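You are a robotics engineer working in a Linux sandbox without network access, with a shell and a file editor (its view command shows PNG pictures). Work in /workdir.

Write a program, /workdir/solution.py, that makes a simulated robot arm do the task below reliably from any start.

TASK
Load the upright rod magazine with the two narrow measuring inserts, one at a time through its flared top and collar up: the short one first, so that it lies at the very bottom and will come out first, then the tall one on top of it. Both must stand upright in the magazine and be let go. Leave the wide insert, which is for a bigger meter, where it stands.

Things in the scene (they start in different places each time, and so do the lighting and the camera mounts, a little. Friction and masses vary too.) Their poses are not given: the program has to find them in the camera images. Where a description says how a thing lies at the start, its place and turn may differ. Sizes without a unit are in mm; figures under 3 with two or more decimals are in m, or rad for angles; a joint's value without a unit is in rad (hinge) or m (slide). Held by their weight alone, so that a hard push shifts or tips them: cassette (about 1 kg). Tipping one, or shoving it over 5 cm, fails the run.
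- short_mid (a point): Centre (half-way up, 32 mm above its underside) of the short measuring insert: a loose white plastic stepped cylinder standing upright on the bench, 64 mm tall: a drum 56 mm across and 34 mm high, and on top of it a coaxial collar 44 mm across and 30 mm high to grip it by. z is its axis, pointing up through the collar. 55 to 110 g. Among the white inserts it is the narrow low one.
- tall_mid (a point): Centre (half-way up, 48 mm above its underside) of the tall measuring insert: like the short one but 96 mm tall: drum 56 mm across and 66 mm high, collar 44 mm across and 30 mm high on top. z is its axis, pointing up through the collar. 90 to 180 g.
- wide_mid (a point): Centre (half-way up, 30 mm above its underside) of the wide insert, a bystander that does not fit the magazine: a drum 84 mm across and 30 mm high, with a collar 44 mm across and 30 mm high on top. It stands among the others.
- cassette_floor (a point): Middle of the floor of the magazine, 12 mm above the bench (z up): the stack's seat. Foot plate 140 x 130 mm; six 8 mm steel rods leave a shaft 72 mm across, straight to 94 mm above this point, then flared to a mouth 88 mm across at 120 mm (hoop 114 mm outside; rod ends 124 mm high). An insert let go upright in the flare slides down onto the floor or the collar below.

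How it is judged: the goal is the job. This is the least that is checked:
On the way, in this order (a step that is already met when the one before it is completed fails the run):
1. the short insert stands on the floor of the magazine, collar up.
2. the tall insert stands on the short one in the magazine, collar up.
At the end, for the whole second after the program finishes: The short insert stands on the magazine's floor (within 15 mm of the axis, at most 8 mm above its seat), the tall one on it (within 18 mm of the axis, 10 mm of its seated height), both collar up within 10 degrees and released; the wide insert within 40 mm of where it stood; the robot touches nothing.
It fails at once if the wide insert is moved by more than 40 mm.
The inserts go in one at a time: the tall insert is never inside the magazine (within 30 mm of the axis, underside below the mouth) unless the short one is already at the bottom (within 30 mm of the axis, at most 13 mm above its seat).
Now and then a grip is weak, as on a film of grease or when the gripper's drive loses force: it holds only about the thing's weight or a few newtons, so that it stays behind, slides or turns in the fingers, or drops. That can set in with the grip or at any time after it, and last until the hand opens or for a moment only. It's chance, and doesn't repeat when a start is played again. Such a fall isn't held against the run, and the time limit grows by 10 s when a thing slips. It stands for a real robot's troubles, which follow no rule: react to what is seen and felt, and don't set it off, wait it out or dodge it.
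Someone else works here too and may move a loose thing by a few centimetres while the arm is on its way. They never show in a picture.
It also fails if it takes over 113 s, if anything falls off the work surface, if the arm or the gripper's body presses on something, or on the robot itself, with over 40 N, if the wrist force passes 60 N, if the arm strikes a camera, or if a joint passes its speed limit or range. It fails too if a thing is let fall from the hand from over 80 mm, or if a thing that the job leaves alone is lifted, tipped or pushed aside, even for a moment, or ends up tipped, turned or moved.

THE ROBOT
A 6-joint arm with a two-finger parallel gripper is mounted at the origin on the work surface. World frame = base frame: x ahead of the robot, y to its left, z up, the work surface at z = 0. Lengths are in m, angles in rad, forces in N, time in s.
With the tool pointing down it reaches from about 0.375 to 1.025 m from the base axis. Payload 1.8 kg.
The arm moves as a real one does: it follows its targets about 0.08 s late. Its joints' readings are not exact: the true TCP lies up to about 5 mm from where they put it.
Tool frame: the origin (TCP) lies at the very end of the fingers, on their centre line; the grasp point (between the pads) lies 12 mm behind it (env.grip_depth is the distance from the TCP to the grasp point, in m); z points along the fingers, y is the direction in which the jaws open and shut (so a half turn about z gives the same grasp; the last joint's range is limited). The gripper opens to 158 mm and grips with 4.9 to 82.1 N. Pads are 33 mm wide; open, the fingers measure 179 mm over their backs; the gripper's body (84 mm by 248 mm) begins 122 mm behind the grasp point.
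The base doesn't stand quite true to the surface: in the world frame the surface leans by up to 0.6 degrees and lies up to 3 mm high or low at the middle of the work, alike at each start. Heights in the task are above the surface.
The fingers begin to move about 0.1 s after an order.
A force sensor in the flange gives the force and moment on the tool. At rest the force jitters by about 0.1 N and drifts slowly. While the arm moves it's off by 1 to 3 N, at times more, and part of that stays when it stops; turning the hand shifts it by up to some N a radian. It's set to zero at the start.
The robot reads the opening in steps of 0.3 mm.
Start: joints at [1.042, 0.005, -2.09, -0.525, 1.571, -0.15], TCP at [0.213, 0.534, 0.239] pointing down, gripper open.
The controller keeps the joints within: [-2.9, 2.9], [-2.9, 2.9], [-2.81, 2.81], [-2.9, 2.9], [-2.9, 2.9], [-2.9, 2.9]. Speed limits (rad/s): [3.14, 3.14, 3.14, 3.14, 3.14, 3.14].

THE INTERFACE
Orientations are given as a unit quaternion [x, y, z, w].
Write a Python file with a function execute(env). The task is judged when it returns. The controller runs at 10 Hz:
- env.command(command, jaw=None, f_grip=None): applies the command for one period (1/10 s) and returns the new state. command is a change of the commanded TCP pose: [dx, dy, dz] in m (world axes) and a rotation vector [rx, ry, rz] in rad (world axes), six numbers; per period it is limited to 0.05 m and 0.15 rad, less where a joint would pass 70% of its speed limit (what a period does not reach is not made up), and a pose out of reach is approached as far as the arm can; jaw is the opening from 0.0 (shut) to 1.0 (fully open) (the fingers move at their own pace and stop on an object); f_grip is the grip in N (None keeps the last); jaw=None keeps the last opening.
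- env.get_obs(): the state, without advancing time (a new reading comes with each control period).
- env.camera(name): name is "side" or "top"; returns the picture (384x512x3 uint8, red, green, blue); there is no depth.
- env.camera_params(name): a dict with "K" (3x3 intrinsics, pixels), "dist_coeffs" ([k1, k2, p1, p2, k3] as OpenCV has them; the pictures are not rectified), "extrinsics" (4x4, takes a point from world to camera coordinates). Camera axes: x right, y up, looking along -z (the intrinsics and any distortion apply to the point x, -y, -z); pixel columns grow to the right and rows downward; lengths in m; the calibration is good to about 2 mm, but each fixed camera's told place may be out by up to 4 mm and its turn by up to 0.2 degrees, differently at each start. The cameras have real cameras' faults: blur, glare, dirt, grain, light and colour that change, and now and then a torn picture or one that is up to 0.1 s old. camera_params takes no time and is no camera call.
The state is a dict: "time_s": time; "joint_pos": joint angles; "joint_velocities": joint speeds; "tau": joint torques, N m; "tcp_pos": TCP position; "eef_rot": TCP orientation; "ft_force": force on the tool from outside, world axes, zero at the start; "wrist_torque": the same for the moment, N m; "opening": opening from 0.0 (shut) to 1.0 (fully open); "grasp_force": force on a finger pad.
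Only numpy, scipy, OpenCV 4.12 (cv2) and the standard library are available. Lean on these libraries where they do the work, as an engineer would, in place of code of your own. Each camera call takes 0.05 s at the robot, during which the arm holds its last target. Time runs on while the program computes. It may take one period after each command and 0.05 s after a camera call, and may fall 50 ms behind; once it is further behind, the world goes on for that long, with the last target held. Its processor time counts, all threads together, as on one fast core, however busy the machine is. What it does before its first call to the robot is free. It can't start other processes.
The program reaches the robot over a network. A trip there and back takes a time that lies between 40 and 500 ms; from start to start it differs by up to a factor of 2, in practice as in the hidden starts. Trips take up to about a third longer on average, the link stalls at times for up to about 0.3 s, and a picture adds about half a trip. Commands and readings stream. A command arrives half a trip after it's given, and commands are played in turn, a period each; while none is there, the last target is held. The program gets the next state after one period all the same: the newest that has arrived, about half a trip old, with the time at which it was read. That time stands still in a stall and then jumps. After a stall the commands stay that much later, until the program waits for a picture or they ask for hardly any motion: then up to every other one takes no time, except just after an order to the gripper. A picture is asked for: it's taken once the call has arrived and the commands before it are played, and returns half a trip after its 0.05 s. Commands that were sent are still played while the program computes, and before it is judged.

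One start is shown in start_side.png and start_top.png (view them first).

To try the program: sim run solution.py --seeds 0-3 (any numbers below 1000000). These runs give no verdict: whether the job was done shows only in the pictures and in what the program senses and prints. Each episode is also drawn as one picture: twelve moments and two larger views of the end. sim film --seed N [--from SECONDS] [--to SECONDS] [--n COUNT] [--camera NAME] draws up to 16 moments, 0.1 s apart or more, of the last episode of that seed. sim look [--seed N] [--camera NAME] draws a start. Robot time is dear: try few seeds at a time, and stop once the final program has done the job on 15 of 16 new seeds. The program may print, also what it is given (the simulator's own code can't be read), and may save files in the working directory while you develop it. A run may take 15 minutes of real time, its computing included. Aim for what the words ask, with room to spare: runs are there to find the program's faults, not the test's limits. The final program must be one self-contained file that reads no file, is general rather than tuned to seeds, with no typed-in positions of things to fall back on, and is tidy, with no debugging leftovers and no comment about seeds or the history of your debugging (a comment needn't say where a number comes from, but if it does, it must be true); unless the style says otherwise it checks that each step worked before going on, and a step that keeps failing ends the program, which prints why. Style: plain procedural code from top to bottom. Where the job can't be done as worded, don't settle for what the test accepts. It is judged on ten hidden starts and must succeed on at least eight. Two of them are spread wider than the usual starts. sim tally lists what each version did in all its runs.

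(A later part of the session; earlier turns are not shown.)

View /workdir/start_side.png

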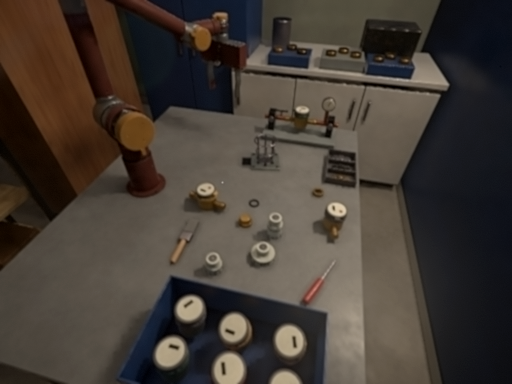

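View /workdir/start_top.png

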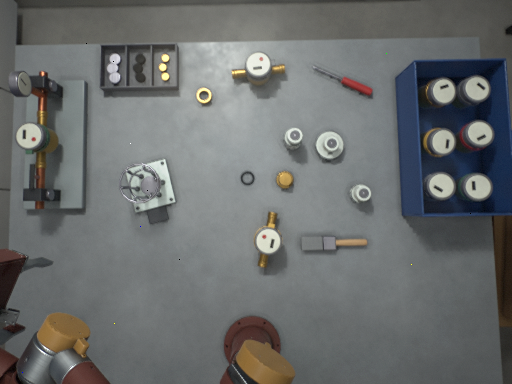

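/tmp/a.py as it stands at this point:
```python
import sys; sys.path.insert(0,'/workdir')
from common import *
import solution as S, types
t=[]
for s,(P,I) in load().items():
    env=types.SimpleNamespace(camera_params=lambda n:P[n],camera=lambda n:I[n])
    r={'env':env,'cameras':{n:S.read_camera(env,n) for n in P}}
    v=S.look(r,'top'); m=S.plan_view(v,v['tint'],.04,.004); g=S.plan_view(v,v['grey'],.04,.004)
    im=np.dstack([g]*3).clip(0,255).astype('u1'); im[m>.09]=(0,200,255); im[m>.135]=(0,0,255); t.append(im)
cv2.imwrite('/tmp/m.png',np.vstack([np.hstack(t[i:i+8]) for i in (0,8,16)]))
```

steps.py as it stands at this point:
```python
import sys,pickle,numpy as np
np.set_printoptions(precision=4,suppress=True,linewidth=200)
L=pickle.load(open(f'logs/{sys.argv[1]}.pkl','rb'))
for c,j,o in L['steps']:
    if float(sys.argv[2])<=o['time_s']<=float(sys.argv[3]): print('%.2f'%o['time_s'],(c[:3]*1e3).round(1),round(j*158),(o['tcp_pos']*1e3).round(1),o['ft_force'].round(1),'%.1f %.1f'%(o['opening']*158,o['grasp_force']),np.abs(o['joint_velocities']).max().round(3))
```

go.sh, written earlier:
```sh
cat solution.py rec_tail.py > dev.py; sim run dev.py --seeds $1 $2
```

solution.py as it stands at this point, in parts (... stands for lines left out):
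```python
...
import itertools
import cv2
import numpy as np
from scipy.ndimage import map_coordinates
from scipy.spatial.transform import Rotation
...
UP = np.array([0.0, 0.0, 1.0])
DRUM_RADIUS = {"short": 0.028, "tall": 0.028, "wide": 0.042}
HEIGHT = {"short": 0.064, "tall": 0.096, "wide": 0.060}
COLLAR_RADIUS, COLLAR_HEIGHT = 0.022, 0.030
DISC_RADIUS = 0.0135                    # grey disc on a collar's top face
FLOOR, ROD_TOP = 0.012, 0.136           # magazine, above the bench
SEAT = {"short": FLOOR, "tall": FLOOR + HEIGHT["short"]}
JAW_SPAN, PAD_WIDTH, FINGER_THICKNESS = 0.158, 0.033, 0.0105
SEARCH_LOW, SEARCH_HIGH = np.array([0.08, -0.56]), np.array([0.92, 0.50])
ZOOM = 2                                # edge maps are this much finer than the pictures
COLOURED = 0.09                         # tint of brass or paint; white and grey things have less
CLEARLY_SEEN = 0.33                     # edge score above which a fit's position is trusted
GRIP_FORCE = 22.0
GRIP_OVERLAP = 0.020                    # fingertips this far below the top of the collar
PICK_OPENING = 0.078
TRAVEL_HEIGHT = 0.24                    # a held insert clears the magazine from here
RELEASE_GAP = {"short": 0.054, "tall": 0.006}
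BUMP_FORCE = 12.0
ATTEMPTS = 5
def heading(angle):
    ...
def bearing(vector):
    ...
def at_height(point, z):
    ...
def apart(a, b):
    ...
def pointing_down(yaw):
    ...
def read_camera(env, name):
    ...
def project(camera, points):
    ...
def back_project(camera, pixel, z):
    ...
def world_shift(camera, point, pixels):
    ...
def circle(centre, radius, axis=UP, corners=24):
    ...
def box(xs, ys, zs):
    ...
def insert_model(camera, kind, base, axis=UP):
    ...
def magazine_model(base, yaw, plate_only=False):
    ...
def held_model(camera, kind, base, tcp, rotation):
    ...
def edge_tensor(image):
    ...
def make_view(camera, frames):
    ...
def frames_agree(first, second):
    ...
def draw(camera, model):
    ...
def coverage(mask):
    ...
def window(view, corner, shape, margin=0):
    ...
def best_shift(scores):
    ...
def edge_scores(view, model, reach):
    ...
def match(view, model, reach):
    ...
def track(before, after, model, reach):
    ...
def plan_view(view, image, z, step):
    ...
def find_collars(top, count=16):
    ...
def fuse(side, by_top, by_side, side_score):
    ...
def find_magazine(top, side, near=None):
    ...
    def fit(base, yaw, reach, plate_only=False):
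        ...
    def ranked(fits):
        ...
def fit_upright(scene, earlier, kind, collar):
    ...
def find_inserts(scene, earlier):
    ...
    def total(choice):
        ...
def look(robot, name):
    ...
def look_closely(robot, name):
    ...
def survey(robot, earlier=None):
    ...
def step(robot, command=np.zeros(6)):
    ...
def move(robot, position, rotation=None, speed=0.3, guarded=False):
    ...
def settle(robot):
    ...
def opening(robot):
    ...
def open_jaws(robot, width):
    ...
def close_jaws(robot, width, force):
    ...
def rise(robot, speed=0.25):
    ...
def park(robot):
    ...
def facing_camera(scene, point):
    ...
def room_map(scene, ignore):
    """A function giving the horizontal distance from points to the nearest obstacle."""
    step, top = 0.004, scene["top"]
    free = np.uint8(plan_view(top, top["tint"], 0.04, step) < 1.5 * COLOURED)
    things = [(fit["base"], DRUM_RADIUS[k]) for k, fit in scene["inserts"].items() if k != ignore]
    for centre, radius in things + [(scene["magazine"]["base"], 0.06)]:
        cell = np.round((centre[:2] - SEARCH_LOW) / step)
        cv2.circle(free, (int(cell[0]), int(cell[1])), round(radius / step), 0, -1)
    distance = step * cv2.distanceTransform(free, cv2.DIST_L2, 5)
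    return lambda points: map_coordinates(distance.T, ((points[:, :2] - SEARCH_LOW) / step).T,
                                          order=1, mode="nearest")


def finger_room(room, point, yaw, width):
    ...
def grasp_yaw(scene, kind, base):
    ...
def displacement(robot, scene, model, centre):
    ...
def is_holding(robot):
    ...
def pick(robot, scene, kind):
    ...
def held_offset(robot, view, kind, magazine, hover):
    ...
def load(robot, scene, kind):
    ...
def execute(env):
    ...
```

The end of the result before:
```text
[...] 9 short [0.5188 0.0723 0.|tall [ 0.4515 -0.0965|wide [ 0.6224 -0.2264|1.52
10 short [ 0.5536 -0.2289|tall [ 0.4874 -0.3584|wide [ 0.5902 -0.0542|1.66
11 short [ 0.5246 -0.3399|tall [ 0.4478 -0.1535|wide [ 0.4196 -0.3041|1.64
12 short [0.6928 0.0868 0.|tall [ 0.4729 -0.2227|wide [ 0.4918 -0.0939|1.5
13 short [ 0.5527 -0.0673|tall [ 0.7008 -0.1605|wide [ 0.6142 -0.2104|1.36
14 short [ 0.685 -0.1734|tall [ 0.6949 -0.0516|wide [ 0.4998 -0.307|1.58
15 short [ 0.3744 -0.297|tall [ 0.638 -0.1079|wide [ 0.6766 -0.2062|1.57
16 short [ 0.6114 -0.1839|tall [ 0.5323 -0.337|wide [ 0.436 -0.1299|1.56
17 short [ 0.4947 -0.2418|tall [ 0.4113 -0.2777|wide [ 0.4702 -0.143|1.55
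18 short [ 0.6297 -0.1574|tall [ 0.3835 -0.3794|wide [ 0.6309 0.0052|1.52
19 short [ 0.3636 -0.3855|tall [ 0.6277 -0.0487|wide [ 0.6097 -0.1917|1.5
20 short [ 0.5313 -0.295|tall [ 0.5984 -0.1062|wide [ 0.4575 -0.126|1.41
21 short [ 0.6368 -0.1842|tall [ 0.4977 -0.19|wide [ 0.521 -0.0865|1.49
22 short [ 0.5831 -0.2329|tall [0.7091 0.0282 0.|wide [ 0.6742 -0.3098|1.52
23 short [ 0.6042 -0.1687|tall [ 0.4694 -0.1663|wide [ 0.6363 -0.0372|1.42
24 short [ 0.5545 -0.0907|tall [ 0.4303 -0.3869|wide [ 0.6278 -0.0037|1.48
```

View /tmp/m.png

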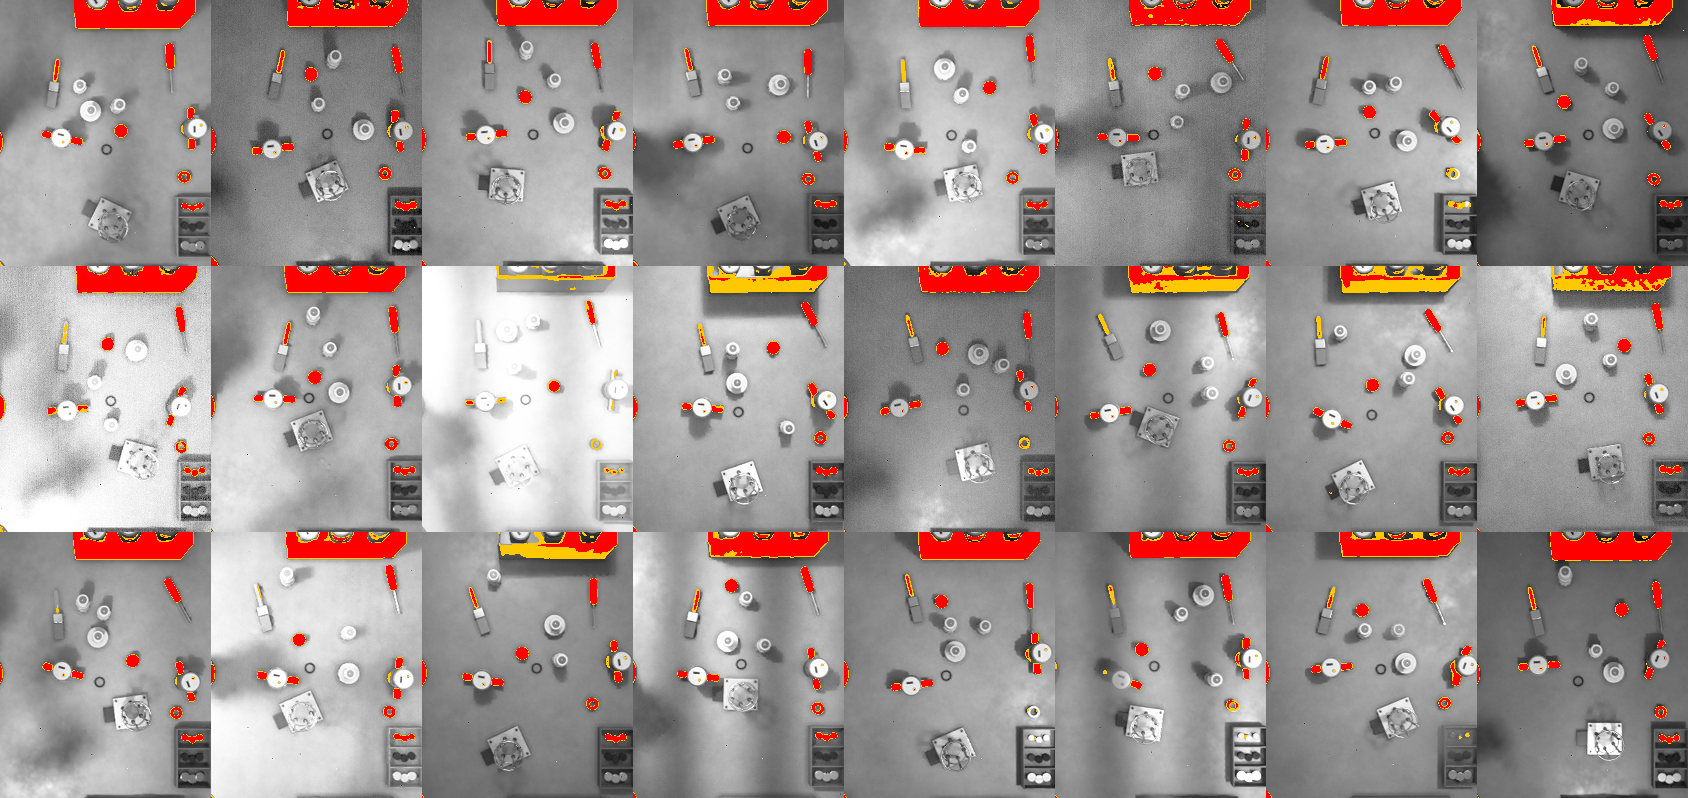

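```bash
cd /workdir; sed -i 's/< 1.5 \* COLOURED)/< COLOURED)/' solution.py; time bash go.sh 3-9 | grep -v '^    wide'
```

```text
seed 3: ran (56.75 s, 1.51 s of it while the program computed)
  peaks (forces smoothed over 0.04 s; joint_speed as a share of its limit): {'wrist_N': 10.88, 'joint_speed': 0.32}; upsets: ['short was moved 25 mm at 7.2 s']
  printed:
    mag 0.68 0.65 [0.4167 0.1817 0.    ] [ 0.0025 -0.0031  0.    ] 4
    short [ 0.6073 -0.2396 -0.    ] [0.93 0.87 0.69] [ 0.      0.0022 -0.    ] False
    tall [ 0.4944 -0.3572  0.    ] [0.92 0.77 0.68] [0.0009 0.004  0.    ] False
    track 0.81 [-2.38 -5.6 ] 9.2917
    track 0.82 [-2.4  -5.59] 9.2917
    track 0.9 [0.01 0.02] 18.2167
    held 0.64 across -3.3 slip 0.0 lower -6.2
    23.9417 short None
    mag 0.7 0.58 [0.4168 0.1818 0.    ] [ 0.0025 -0.0031  0.    ] 4
    short [0.4231 0.174  0.012 ] [0.93 0.7  0.45] [ 0.005  -0.0037  0.    ] True
    tall [ 0.4944 -0.3571  0.    ] [0.92 0.77 0.68] [0.0009 0.004  0.    ] False
    track 0.96 [0.01 0.03] 36.1083
    track 0.9 [ 0.01 -0.01] 43.675
    held 0.63 across -3.1 slip 0.006 lower -7.4
    48.225 tall None
    mag 0.64 0.43 [0.4168 0.1818 0.    ] [ 0.0031 -0.0032  0.    ] 4
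    tall [0.4172 0.1842 0.076 ] [0.83 0.71 0.59] [ 0.0003 -0.0006  0.    ] True
    Both inserts are loaded.
    LOG 4977071
seed 4: ran (50.33 s, 1.59 s of it while the program computed)
  peaks (forces smoothed over 0.04 s; joint_speed as a share of its limit): {'wrist_N': 11.11, 'joint_speed': 0.3}
  printed:
    mag 0.64 0.44 [0.5042 0.3118 0.    ] [-0.0022  0.0023  0.    ] -24
    short [ 0.4794 -0.1504  0.    ] [0.93 0.85 0.63] [0.0009 0.0005 0.    ] False
    tall [ 0.4442 -0.2527  0.    ] [0.92 0.78 0.69] [ 0.001  -0.0006  0.    ] False
    track 0.91 [-0.01  0.06] 8.75
    track 0.73 [ 0.01 -0.06] 16.2083
    held 0.46 across 1.3 slip 0.006 lower -5.0
    21.2167 short None
    mag 0.64 0.4 [0.5043 0.3125 0.    ] [-0.0019  0.0024  0.    ] -24
    short [0.5045 0.3092 0.012 ] [0.94 0.62 0.55] [-0.0019  0.0033  0.    ] True
    tall [ 0.4444 -0.2527  0.    ] [0.92 0.78 0.7 ] [ 0.001  -0.0005  0.    ] False
    track 0.73 [-0.03  0.05] 31.625
    track 0.81 [-0.06 -0.02] 38.825
    held 0.6 across 0.6 slip 0.0 lower -6.2
    43.125 tall None
    mag 0.58 0.38 [0.5045 0.3124 0.    ] [-0.0028  0.003   0.    ] -24
    tall [0.5016 0.3153 0.076 ] [0.84 0.71 0.4 ] [-0.0033  0.0021 -0.    ] True
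    Both inserts are loaded.
    LOG 5210649
seed 5: ran (51.69 s, 1.61 s of it while the program computed)
  peaks (forces smoothed over 0.04 s; joint_speed as a share of its limit): {'wrist_N': 5.75, 'joint_speed': 0.27}
  printed:
    mag 0.66 0.25 [0.5576 0.1749 0.    ] [-0.0023  0.007  -0.    ] -12
    short [ 0.5799  0.0225 -0.    ] [0.97 0.87 0.17] [ 0.0009  0.0021 -0.    ] False
    tall [ 0.5456 -0.1802  0.    ] [0.93 0.84 0.34] [ 0.0001 -0.0047 -0.    ] False
    track 0.98 [ 0.04 -0.02] 9.275
    track 0.76 [0.01 0.05] 16.0
    held 0.37 across -1.9 slip 0.0 lower -5.5
    21.2833 short None
    mag 0.64 0.35 [0.558 0.175 0.   ] [-0.0013 -0.0041  0.    ] -12
    short [0.5653 0.1799 0.012 ] [0.9  0.62 0.47] [0.0008 0.0001 0.    ] True
    tall [ 0.5462 -0.1822  0.    ] [0.93 0.83 0.33] [ 0.0024 -0.0129  0.    ] False
    track 0.98 [-0.01  0.  ] 32.525
    track 0.85 [0.02 0.04] 39.1917
    held 0.32 across -2.3 slip 0.0 lower -15.9
    43.4917 tall None
    mag 0.6 0.29 [0.5581 0.1748 0.    ] [-0.0021 -0.0036 -0.    ] -12
    tall [0.5546 0.1784 0.076 ] [0.91 0.64 0.41] [-0.0025 -0.01    0.    ] True
    Both inserts are loaded.
    LOG 5067972
seed 6: ran (47.83 s, 1.62 s of it while the program computed)
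  peaks (forces smoothed over 0.04 s; joint_speed as a share of its limit): {'wrist_N': 7.44, 'joint_speed': 0.29}
  printed:
    mag 0.62 0.49 [0.4167 0.1168 0.    ] [0.0037 0.0041 0.    ] 352
    short [ 0.5689 -0.0713  0.    ] [0.92 0.81 0.52] [0.003  0.0059 0.    ] False
    tall [ 0.5876 -0.1927  0.    ] [0.91 0.75 0.73] [0.0015 0.0056 0.    ] False
    track 0.94 [-0.05  0.04] 8.4833
    track 0.81 [0.01 0.01] 14.8667
    held 0.77 across -2.5 slip 0.0 lower -6.3
    19.7583 short None
    mag 0.63 0.49 [0.4169 0.1168 0.    ] [0.0037 0.0044 0.    ] 352
    short [0.4221 0.1193 0.012 ] [0.85 0.7  0.45] [0.0068 0.0008 0.    ] True
    tall [ 0.5876 -0.1926  0.    ] [0.9  0.74 0.72] [ 0.0014  0.0058 -0.    ] False
    track 0.86 [-0.02 -0.04] 30.2333
    track 0.81 [0.01 0.05] 36.3667
    held 0.76 across -2.1 slip 0.0 lower -5.7
    40.45 tall None
    mag 0.61 0.36 [0.4167 0.1169 0.    ] [ 0.005   0.0034 -0.    ] 352
    tall [0.4233 0.1215 0.076 ] [0.81 0.67 0.57] [ 0.0112  0.0025 -0.    ] True
    Both inserts are loaded.
    LOG 5204107
seed 7: ran (46.37 s, 1.53 s of it while the program computed)
  peaks (forces smoothed over 0.04 s; joint_speed as a share of its limit): {'wrist_N': 3.51, 'joint_speed': 0.37}
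  printed:
    mag 0.71 0.62 [0.5432 0.2485 0.    ] [-0.0028  0.0031  0.    ] -16
    short [ 0.4902 -0.213   0.    ] [0.95 0.87 0.57] [-0.0016  0.0033  0.    ] False
    tall [ 0.5881 -0.2214  0.    ] [0.94 0.84 0.63] [-0.0012  0.0033  0.    ] False
    track 0.9 [-0.03 -0.01] 8.0083
    track 0.89 [0.03 0.01] 15.4167
    held 0.32 across 0.4 slip 0.006 lower -8.5
    19.9833 short None
    mag 0.69 0.57 [0.543  0.2485 0.    ] [-0.0028  0.0038  0.    ] -16
    short [0.5484 0.2403 0.012 ] [0.92 0.64 0.57] [ 0.0008 -0.0076  0.    ] True
    tall [ 0.5882 -0.2213  0.    ] [0.94 0.82 0.61] [-0.0011  0.0034  0.    ] False
    track 0.69 [-0.04  0.04] 29.7
    track 0.9 [0.02 0.04] 35.85
    held 0.45 across 0.6 slip 0.0 lower -16.1
    39.6 tall None
    mag 0.61 0.48 [0.543  0.2484 0.    ] [-0.0025  0.0029  0.    ] -16
    tall [0.5427 0.2546 0.076 ] [0.86 0.72 0.46] [-0.0012  0.0091  0.    ] True
    Both inserts are loaded.
    LOG 5128463
seed 8: ran (53.18 s, 1.47 s of it while the program computed)
  peaks (forces smoothed over 0.04 s; joint_speed as a share of its limit): {'wrist_N': 10.42, 'joint_speed': 0.37}; upsets: ['short was moved 16 mm at 8.2 s']
  printed:
    mag 0.67 0.62 [0.4878 0.2039 0.    ] [-0.0014 -0.0045  0.    ] 16
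    short [ 0.6192 -0.2077  0.    ] [0.92 0.88 0.71] [-0.0007 -0.0011  0.    ] False
    tall [ 0.4935 -0.2957  0.    ] [0.92 0.85 0.72] [-0.0007 -0.001   0.    ] False
    track 0.76 [ 3.13 -2.35] 9.1833
    track 0.76 [ 3.14 -2.35] 9.1833
    track 0.91 [-0.01  0.01] 17.2167
    held 0.54 across -2.7 slip 0.0 lower -6.3
    22.7083 short None
    mag 0.7 0.6 [0.4876 0.2039 0.    ] [-0.001  -0.0032  0.    ] 16
    short [0.4844 0.2014 0.012 ] [0.89 0.7  0.45] [0.0075 0.0027 0.    ] True
    tall [ 0.4935 -0.2957  0.    ] [0.91 0.86 0.73] [-0.0008 -0.0013 -0.    ] False
    track 0.81 [-0.06  0.03] 34.1167
    track 0.9 [-0.01  0.02] 41.25
    held 0.48 across -2.9 slip 0.0 lower -5.5
    45.6083 tall None
    mag 0.69 0.53 [0.4877 0.204  0.    ] [-0.0011 -0.0037  0.    ] 16
    tall [0.4881 0.2074 0.076 ] [0.83 0.77 0.5 ] [-0.0015 -0.0001  0.    ] True
    Both inserts are loaded.
    LOG 5132046
seed 9: ran (48.95 s, 1.4 s of it while the program computed)
  peaks (forces smoothed over 0.04 s; joint_speed as a share of its limit): {'wrist_N': 3.8, 'joint_speed': 0.4}; upsets: ['short was moved 22 mm at 7.5 s']
  printed:
    mag 0.56 0.63 [0.634  0.2185 0.    ] [-0.0102  0.0005  0.    ] 16
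    short [0.5187 0.0725 0.    ] [0.85 0.68 0.6 ] [-0.0096  0.0006  0.    ] False
    tall [ 0.4516 -0.0967  0.    ] [0.87 0.66 0.58] [-0.0083 -0.002   0.    ] False
    track 0.92 [-4.96  0.73] 8.575
    track 0.92 [-4.95  0.72] 8.575
    track 0.91 [-0.   -0.01] 15.7
    held 0.4 across -3.0 slip 0.0 lower -7.5
    20.8583 short None
    mag 0.57 0.59 [0.6341 0.2185 0.    ] [-0.0104  0.0005 -0.    ] 16
    short [0.6364 0.2184 0.012 ] [0.74 0.51 0.46] [-0.0013  0.0023 -0.    ] True
    tall [ 0.4516 -0.0966  0.    ] [0.85 0.63 0.57] [-0.0083 -0.0022  0.    ] False
    track 1.01 [-0.01 -0.02] 31.1417
    track 0.92 [-0.01  0.01] 37.2583
    held 0.35 across -4.7 slip -0.006 lower -11.6
    41.4917 tall None
    mag 0.53 0.5 [0.6342 0.2185 0.    ] [-0.0105  0.0001  0.    ] 16
    tall [0.6294 0.2223 0.076 ] [0.83 0.46 0.48] [-0.0075  0.0034  0.    ] True
    Both inserts are loaded.
    LOG 5234978
seed 3 drawn, picture: /workdir/pics/film_38_3.png
seed 4 drawn, picture: /workdir/pics/film_38_4.png
seed 5 drawn, picture: /workdir/pics/film_38_5.png
seed 6 drawn, picture: /workdir/pics/film_38_6.png
seed 7 drawn, picture: /workdir/pics/film_38_7.png
seed 8 drawn, picture: /workdir/pics/film_38_8.png
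seed 9 drawn, picture: /workdir/pics/film_38_9.png
7 run

real	2m22.823s
user	0m0.042s
sys	0m0.020s
```

```bash
cd /workdir; cat > drop_tail.py <<'E'

def execute(env):
    state = env.get_obs()
    robot = {"env": env, "state": state, "opening": JAW_SPAN, "force": GRIP_FORCE,
             "position": np.array(state["tcp_pos"]), "rotation": Rotation.from_quat(state["eef_rot"]),
             "park": np.array(state["tcp_pos"]),
             "cameras": {name: read_camera(env, name) for name in ("top", "side")}}
    scene = survey(robot)
    for kind, dst in (("short", [.2, -.42]), ("tall", [.66, 0.1])):
        pick(robot, scene, kind)
        p = robot["position"]; d = at_height(dst, p[2]) - p; d /= np.linalg.norm(d)
        move(robot, at_height(dst, p[2]) - 0.1 * d)
        for k in range(6):
            if k == 2: robot["opening"] = 0.06
            step(robot, np.r_[0.02 * d, 0, 0, 0]); robot["position"] = robot["position"] + 0.02 * d
        park(robot)
        for k in range(3): env.camera("top")
        env.camera("side")
    if env.camera_params('top')['extrinsics'][0][0] > 0: return
    robot["opening"] = 0.01
    for xy in ([.4, .42], [.68, .3], [.5, -.41]):
        move(robot, at_height(xy, .24), pointing_down(-1.5)); move(robot, at_height(xy, .009), speed=.15); settle(robot)
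        f0 = np.mean([step(robot)["ft_force"][2] for _ in range(4)]); h = []
        for k in range(45):
            o = step(robot, np.r_[0, 0, -.0005, 0, 0, 0]); robot["position"] = robot["position"] - [0, 0, .0005]
            h.append((round(o["tcp_pos"][2] * 1e3, 1), round(o["ft_force"][2] - f0, 1)))
            if h[-1][1] > 4: break
        print('TOUCH', xy, np.array(h[-6:]).tolist()); rise(robot)
E
cat solution.py drop_tail.py rec_tail.py > dev2.py; sim run dev2.py --seeds 7-8 | grep -E 'seed|peaks|TOUCH|LOG'; cat > /tmp/a.py <<'E'
import pickle,cv2,numpy as np
t=[]
for key in('5128463','5132046'):
    P=pickle.load(open(f'/workdir/logs/{key}.pkl','rb'))['pics']
    i=[k for k in range(4,len(P)) if P[k][0]=='top']
    t.append(np.hstack([P[k][1] for k in(i[0],i[3],i[5],i[5]+1)]))
cv2.imwrite('/tmp/m.png',np.vstack(t)[...,::-1])
E
python3 /tmp/a.py
```

View /tmp/m.png

```text
seed 7: ran (39.26 s, 0.83 s of it while the program computed)
  peaks (forces smoothed over 0.04 s; joint_speed as a share of its limit): {'wrist_N': 5.28, 'joint_speed': 0.38}
    LOG 5128463
seed 8: ran (43.88 s, 0.78 s of it while the program computed)
  peaks (forces smoothed over 0.04 s; joint_speed as a share of its limit): {'wrist_N': 7.73, 'joint_speed': 0.29}; upsets: ['short was moved 16 mm at 8.2 s']
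    LOG 5132046
seed 7 drawn, picture: /workdir/pics/film_40_7.png
seed 8 drawn, picture: /workdir/pics/film_40_8.png
```

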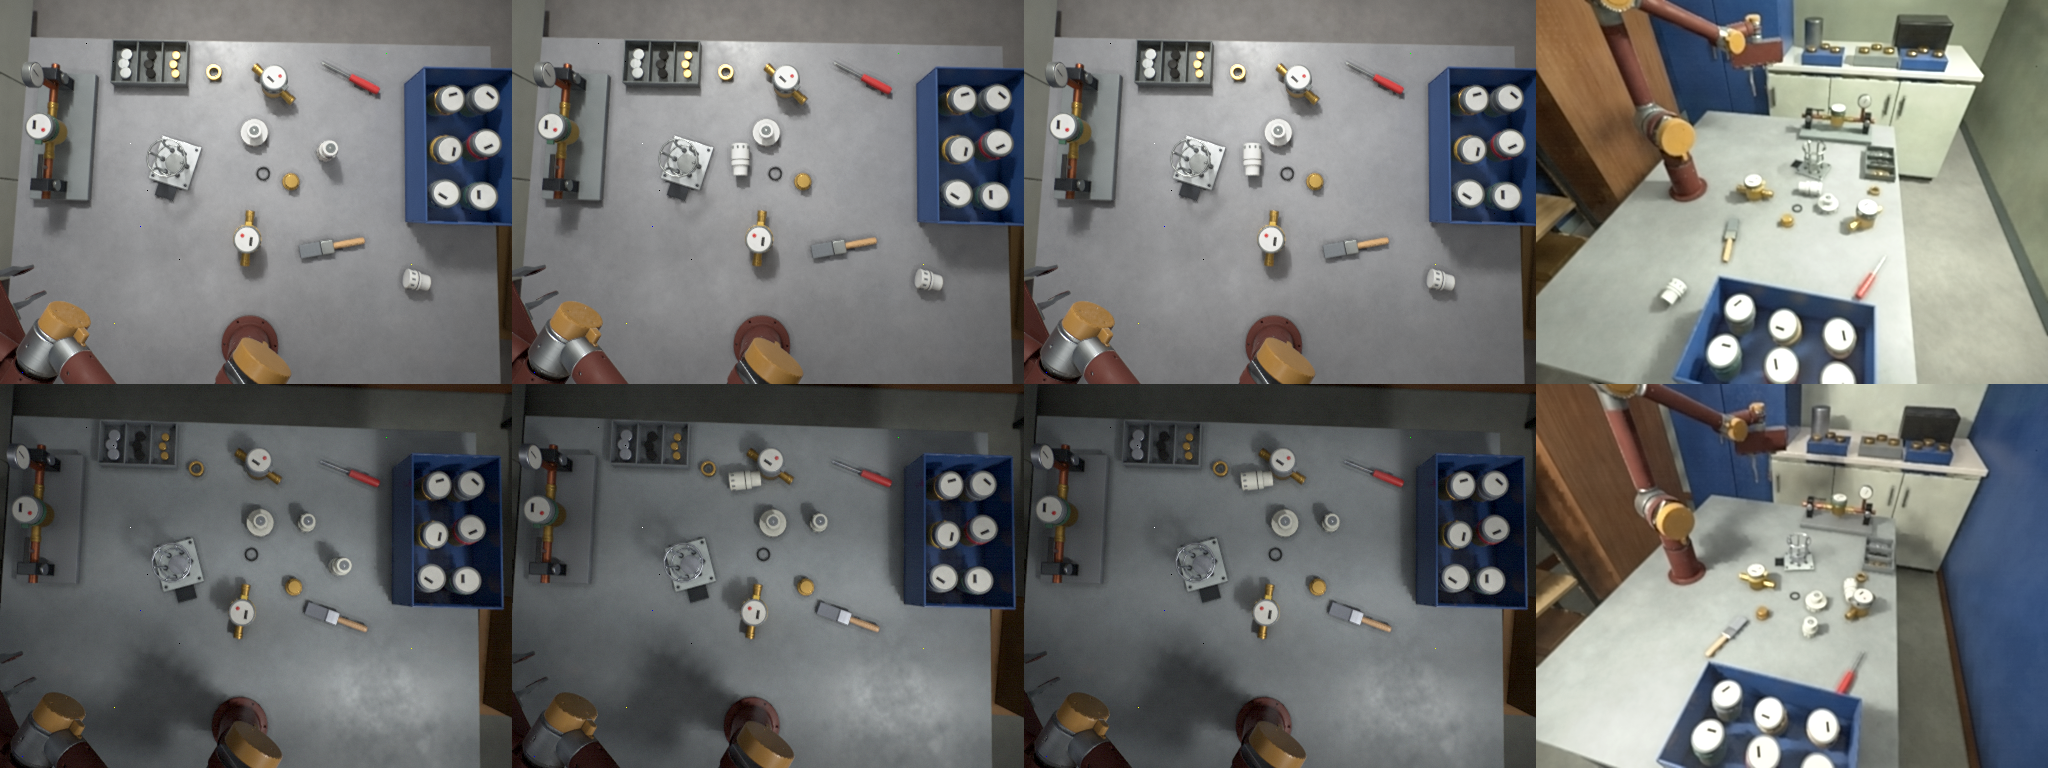

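```bash
cd /workdir; python3 steps.py 5132046 9 16.5; cp logs/5128463.pkl ex/drop7.pkl; cp logs/5132046.pkl ex/drop8.pkl; sim tally | tail -20
```

```text
9.07 [0. 0. 0.] 78 [ 620.5 -205.1  119.6] [ 4.4 11.8 -0.3] 78.0 0.0 0.003
9.18 [0. 0. 0.] 78 [ 620.4 -205.1  119.6] [ 4.4 11.1 -0.6] 78.0 0.0 0.001
10.73 [ 2.   2.7 -0.9] 78 [ 620.6 -206.   120.6] [ 3.8 11.6 -0.3] 78.0 0.0 0.002
10.83 [ 3.9  5.4 -1.8] 78 [ 620.6 -206.   120.6] [ 3.8 11.4 -0.1] 78.0 0.0 0.002
10.92 [ 1.9  2.7 -0.9] 78 [ 620.6 -206.   120.6] [ 4.  11.6 -0.1] 78.0 0.0 0.001
11.01 [ 0.   0.  -1.5] 78 [ 620.6 -206.   120.6] [ 4.  11.6 -0.3] 78.0 0.0 0.002
11.02 [ 0.   0.  -4.3] 78 [ 620.6 -206.   120.6] [ 4.1 11.9 -0.1] 78.0 0.0 0.002
11.22 [ 0.   0.  -6.7] 78 [ 620.6 -206.   120.6] [ 4.  12.  -0.3] 78.0 0.0 0.106
11.32 [ 0.   0.  -8.6] 78 [ 622.5 -202.9  119.6] [ 4.5 11.  -0.1] 78.0 0.0 0.099
11.43 [ 0.   0.  -9.8] 78 [ 624.  -199.9  118.3] [ 3.9 12.2 -1. ] 78.0 0.0 0.023
11.53 [  0.    0.  -10.2] 78 [ 625.6 -199.5  118.5] [ 4.2 10.6 -0.3] 78.0 0.0 0.059
11.62 [ 0.   0.  -9.8] 78 [ 627.8 -196.4  117.7] [ 5.3 12.3 -0. ] 78.0 0.0 0.043
11.69 [ 0.   0.  -8.6] 78 [ 627.8 -195.2  116. ] [ 3.7 11.3 -0.2] 78.0 0.0 0.042
11.79 [ 0.   0.  -6.7] 78 [ 629.1 -195.4  113.4] [ 4.2 11.1  0.7] 78.0 0.0 0.127
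11.88 [ 0.   0.  -4.3] 78 [ 631.4 -196.2  109.8] [ 4.9 11.6  1.3] 78.0 0.0 0.181
12.03 [ 0.   0.  -1.5] 78 [ 630.2 -195.5   96.6] [ 4.4 11.3 -0.1] 78.0 0.0 0.215
12.12 [0. 0. 0.] 78 [ 629.  -194.9   85.5] [ 3.1 12.5  0.1] 78.0 0.0 0.25
12.22 [0. 0. 0.] 78 [ 628.8 -194.8   75.1] [ 4.6 11.8 -0.7] 78.0 0.0 0.24
12.32 [0. 0. 0.] 78 [ 628.5 -194.7   65.1] [ 3.9 13.  -0.2] 78.0 0.0 0.216
12.32 [0. 0. 0.] 78 [ 628.5 -194.7   65.1] [ 3.9 13.  -0.2] 78.0 0.0 0.216
12.41 [0. 0. 0.] 78 [ 628.4 -194.6   57.8] [ 4.2 10.2 -0.6] 78.0 0.0 0.186
12.59 [0. 0. 0.] 78 [ 628.2 -194.6   47. ] [ 4.6 11.3 -0.5] 78.0 0.0 0.091
12.72 [0. 0. 0.] 78 [ 628.4 -194.7   44.8] [ 4.7 11.4 -0.3] 78.0 0.0 0.017
12.82 [0. 0. 0.] 0 [ 628.8 -194.8   45.2] [ 4.5 11.4  0.3] 78.0 0.0 0.007
12.93 [0. 0. 0.] 0 [ 628.6 -194.7   44.9] [ 4.3 12.1 -0.6] 78.0 0.0 0.002
13.03 [0. 0. 0.] 0 [ 628.8 -194.8   45.2] [ 4.8 11.4 -0.2] 78.0 0.0 0.003
13.12 [0. 0. 0.] 0 [ 628.6 -194.8   45. ] [ 4.4 11.6 -0.8] 78.0 0.0 0.002
13.24 [0. 0. 0.] 0 [ 628.8 -194.8   45.1] [ 4.8 11.5 -0.3] 78.0 0.0 0.003
13.34 [0. 0. 0.] 0 [ 628.6 -194.7   45. ] [ 4.5 11.9 -0.6] 78.0 0.0 0.003
13.43 [0. 0. 0.] 0 [ 628.4 -194.6   44.8] [ 4.6 11.6 -0.3] 63.9 0.0 0.002
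13.53 [0. 0. 0.] 0 [ 628.4 -194.5   44.8] [ 5.  11.7 -0.9] 43.7 22.0 0.016
13.64 [0. 0. 0.] 0 [ 628.3 -194.6   44.7] [ 4.2 11.6  0.3] 43.7 22.0 0.003
13.73 [0.  0.  3.2] 0 [ 628.3 -194.6   44.7] [ 4.2 12.  -0.3] 43.7 9.6 0.001
13.77 [0.  0.  9.2] 0 [ 628.3 -194.6   44.7] [ 4.2 11.9  0.2] 43.7 6.2 0.003
13.87 [ 0.   0.  14.5] 0 [ 628.3 -194.6   44.7] [ 3.9 12.  -0.1] 43.7 5.4 0.002
14.03 [ 0.   0.  18.7] 0 [ 628.3 -194.6   44.7] [ 3.9 11.8 -0.2] 43.7 5.4 0.002
14.12 [ 0.   0.  21.3] 0 [ 628.3 -194.6   44.7] [ 4.2 12.1 -0.2] 43.7 5.4 0.001
14.22 [ 0.   0.  22.2] 0 [ 628.3 -194.6   44.7] [ 4.3 12.  -0. ] 43.7 5.4 0.002
14.34 [ 0.   0.  21.3] 0 [ 626.3 -193.9   45.8] [ 4.7 11.2 -2. ] 43.7 5.4 0.227
14.43 [ 0.   0.  18.7] 0 [ 624.7 -192.8   54. ] [ 5.2 11.6 -2.5] 43.7 5.4 0.315
14.47 [ 0.   0.  14.5] 0 [ 624.3 -192.8   58.6] [ 4.1 12.6 -2. ] 43.7 5.4 0.336
14.57 [0.  0.  9.2] 0 [ 625.2 -193.3   76.3] [ 2.9 13.  -0.9] 10.8 0.0 0.431
14.73 [0.  0.  3.2] 0 [ 625.7 -193.5  111.1] [ 4.5 12.1 -0.9] 0.3 0.0 0.533
14.81 [-3.7 -4.1  0. ] 0 [ 626.  -193.5  128. ] [ 4.7 13.3 -1.4] 0.3 0.0 0.532
14.91 [-11.2 -11.9   0. ] 0 [ 626.3 -193.7  149.8] [ 3.  10.6 -1.6] 0.3 0.0 0.497
15.05 [-18.4 -18.3   0. ] 0 [ 628.5 -194.4  174.9] [ 4.9 11.7  2.8] 0.3 0.0 0.244
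15.14 [-25.2 -22.7   0. ] 0 [ 625.  -193.6  181.2] [ 3.4 11.7 -3.4] 0.3 0.0 0.338
15.16 [-31.2 -24.6   0. ] 0 [ 624.8 -193.4  183. ] [ 3.2 11.8 -2.8] 0.3 0.0 0.291
15.26 [-35.8 -24.2   0. ] 0 [ 627.7 -194.1  195.8] [ 4.7 12.3  1. ] 0.3 0.0 0.131
15.44 [-38.6 -21.8   0. ] 0 [ 627.  -194.1  200.8] [ 5.2 14.1 -1.4] 0.3 0.0 0.159
15.49 [-39.2 -18.    0. ] 0 [ 624.6 -197.8  202.1] [ 7.3 14.7  1.3] 0.3 0.0 0.215
15.55 [-37.4 -13.6   0. ] 0 [ 617.4 -206.   202.5] [ 6.7 13.9  2. ] 0.3 0.0 0.317
15.65 [-33.5  -9.3   0. ] 0 [ 597.4 -222.8  200. ] [ 7.3 13.9 -0.8] 0.3 0.0 0.444
15.84 [-27.8  -5.7   0. ] 0 [ 545.9 -268.4  201. ] [ 4.5  9.9 -0.9] 0.3 0.0 0.646
15.92 [-20.7  -3.1   0. ] 0 [ 520.1 -287.   201.1] [ 6.4 10.7  0.8] 0.3 0.0 0.701
16.02 [-12.7  -1.4   0. ] 0 [ 482.8 -310.3  201.4] [ 4.8 10.1 -1.5] 0.3 0.0 0.739
16.14 [-4.3 -0.4  0. ] 0 [ 434.1 -334.7  201.7] [ 3.7 12.  -0.9] 0.3 0.0 0.736
16.20 [-17.7  -9.3   0. ] 0 [ 411.8 -343.9  201.9] [ 5.2 11.5 -1.6] 0.3 0.0 0.716
16.24 [-17.7  -9.3   0. ] 0 [ 396.5 -349.6  202.1] [4.2 9.9 0.1] 0.3 0.0 0.695
16.34 [-17.7  -9.3   0. ] 60 [ 362.8 -360.8  203.1] [ 4.5 11.4 -0.3] 0.3 0.0 0.617
16.49 [-17.7  -9.3   0. ] 60 [ 322.4 -370.8  204.3] [ 2.7 12.6 -0.8] 0.3 0.0 0.437
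version 1, cap.py: 3 runs, on seeds 1-3; peak wrist force 0 N, highest fall 0 mm, largest shift of a thing to be left alone 0 mm
version 2, ex1.py: 1 runs, on seeds 7; peak wrist force 7 N, highest fall 0 mm, largest shift of a thing to be left alone 0 mm
version 3, par.py: 24 runs, on seeds 1-24; peak wrist force 0 N, highest fall 0 mm, largest shift of a thing to be left alone 0 mm
version 4, dev.py: 3 runs, on seeds 1-3; peak wrist force 11 N, highest fall 38 mm, largest shift of a thing to be left alone 0 mm
version 5, dev.py: 7 runs, on seeds 3-9; peak wrist force 11 N, highest fall 38 mm, largest shift of a thing to be left alone 0 mm
version 6, dev2.py: 2 runs, on seeds 7-8; peak wrist force 8 N, highest fall 127 mm, largest shift of a thing to be left alone 2 mm
The program as it stands hasn't run.
```

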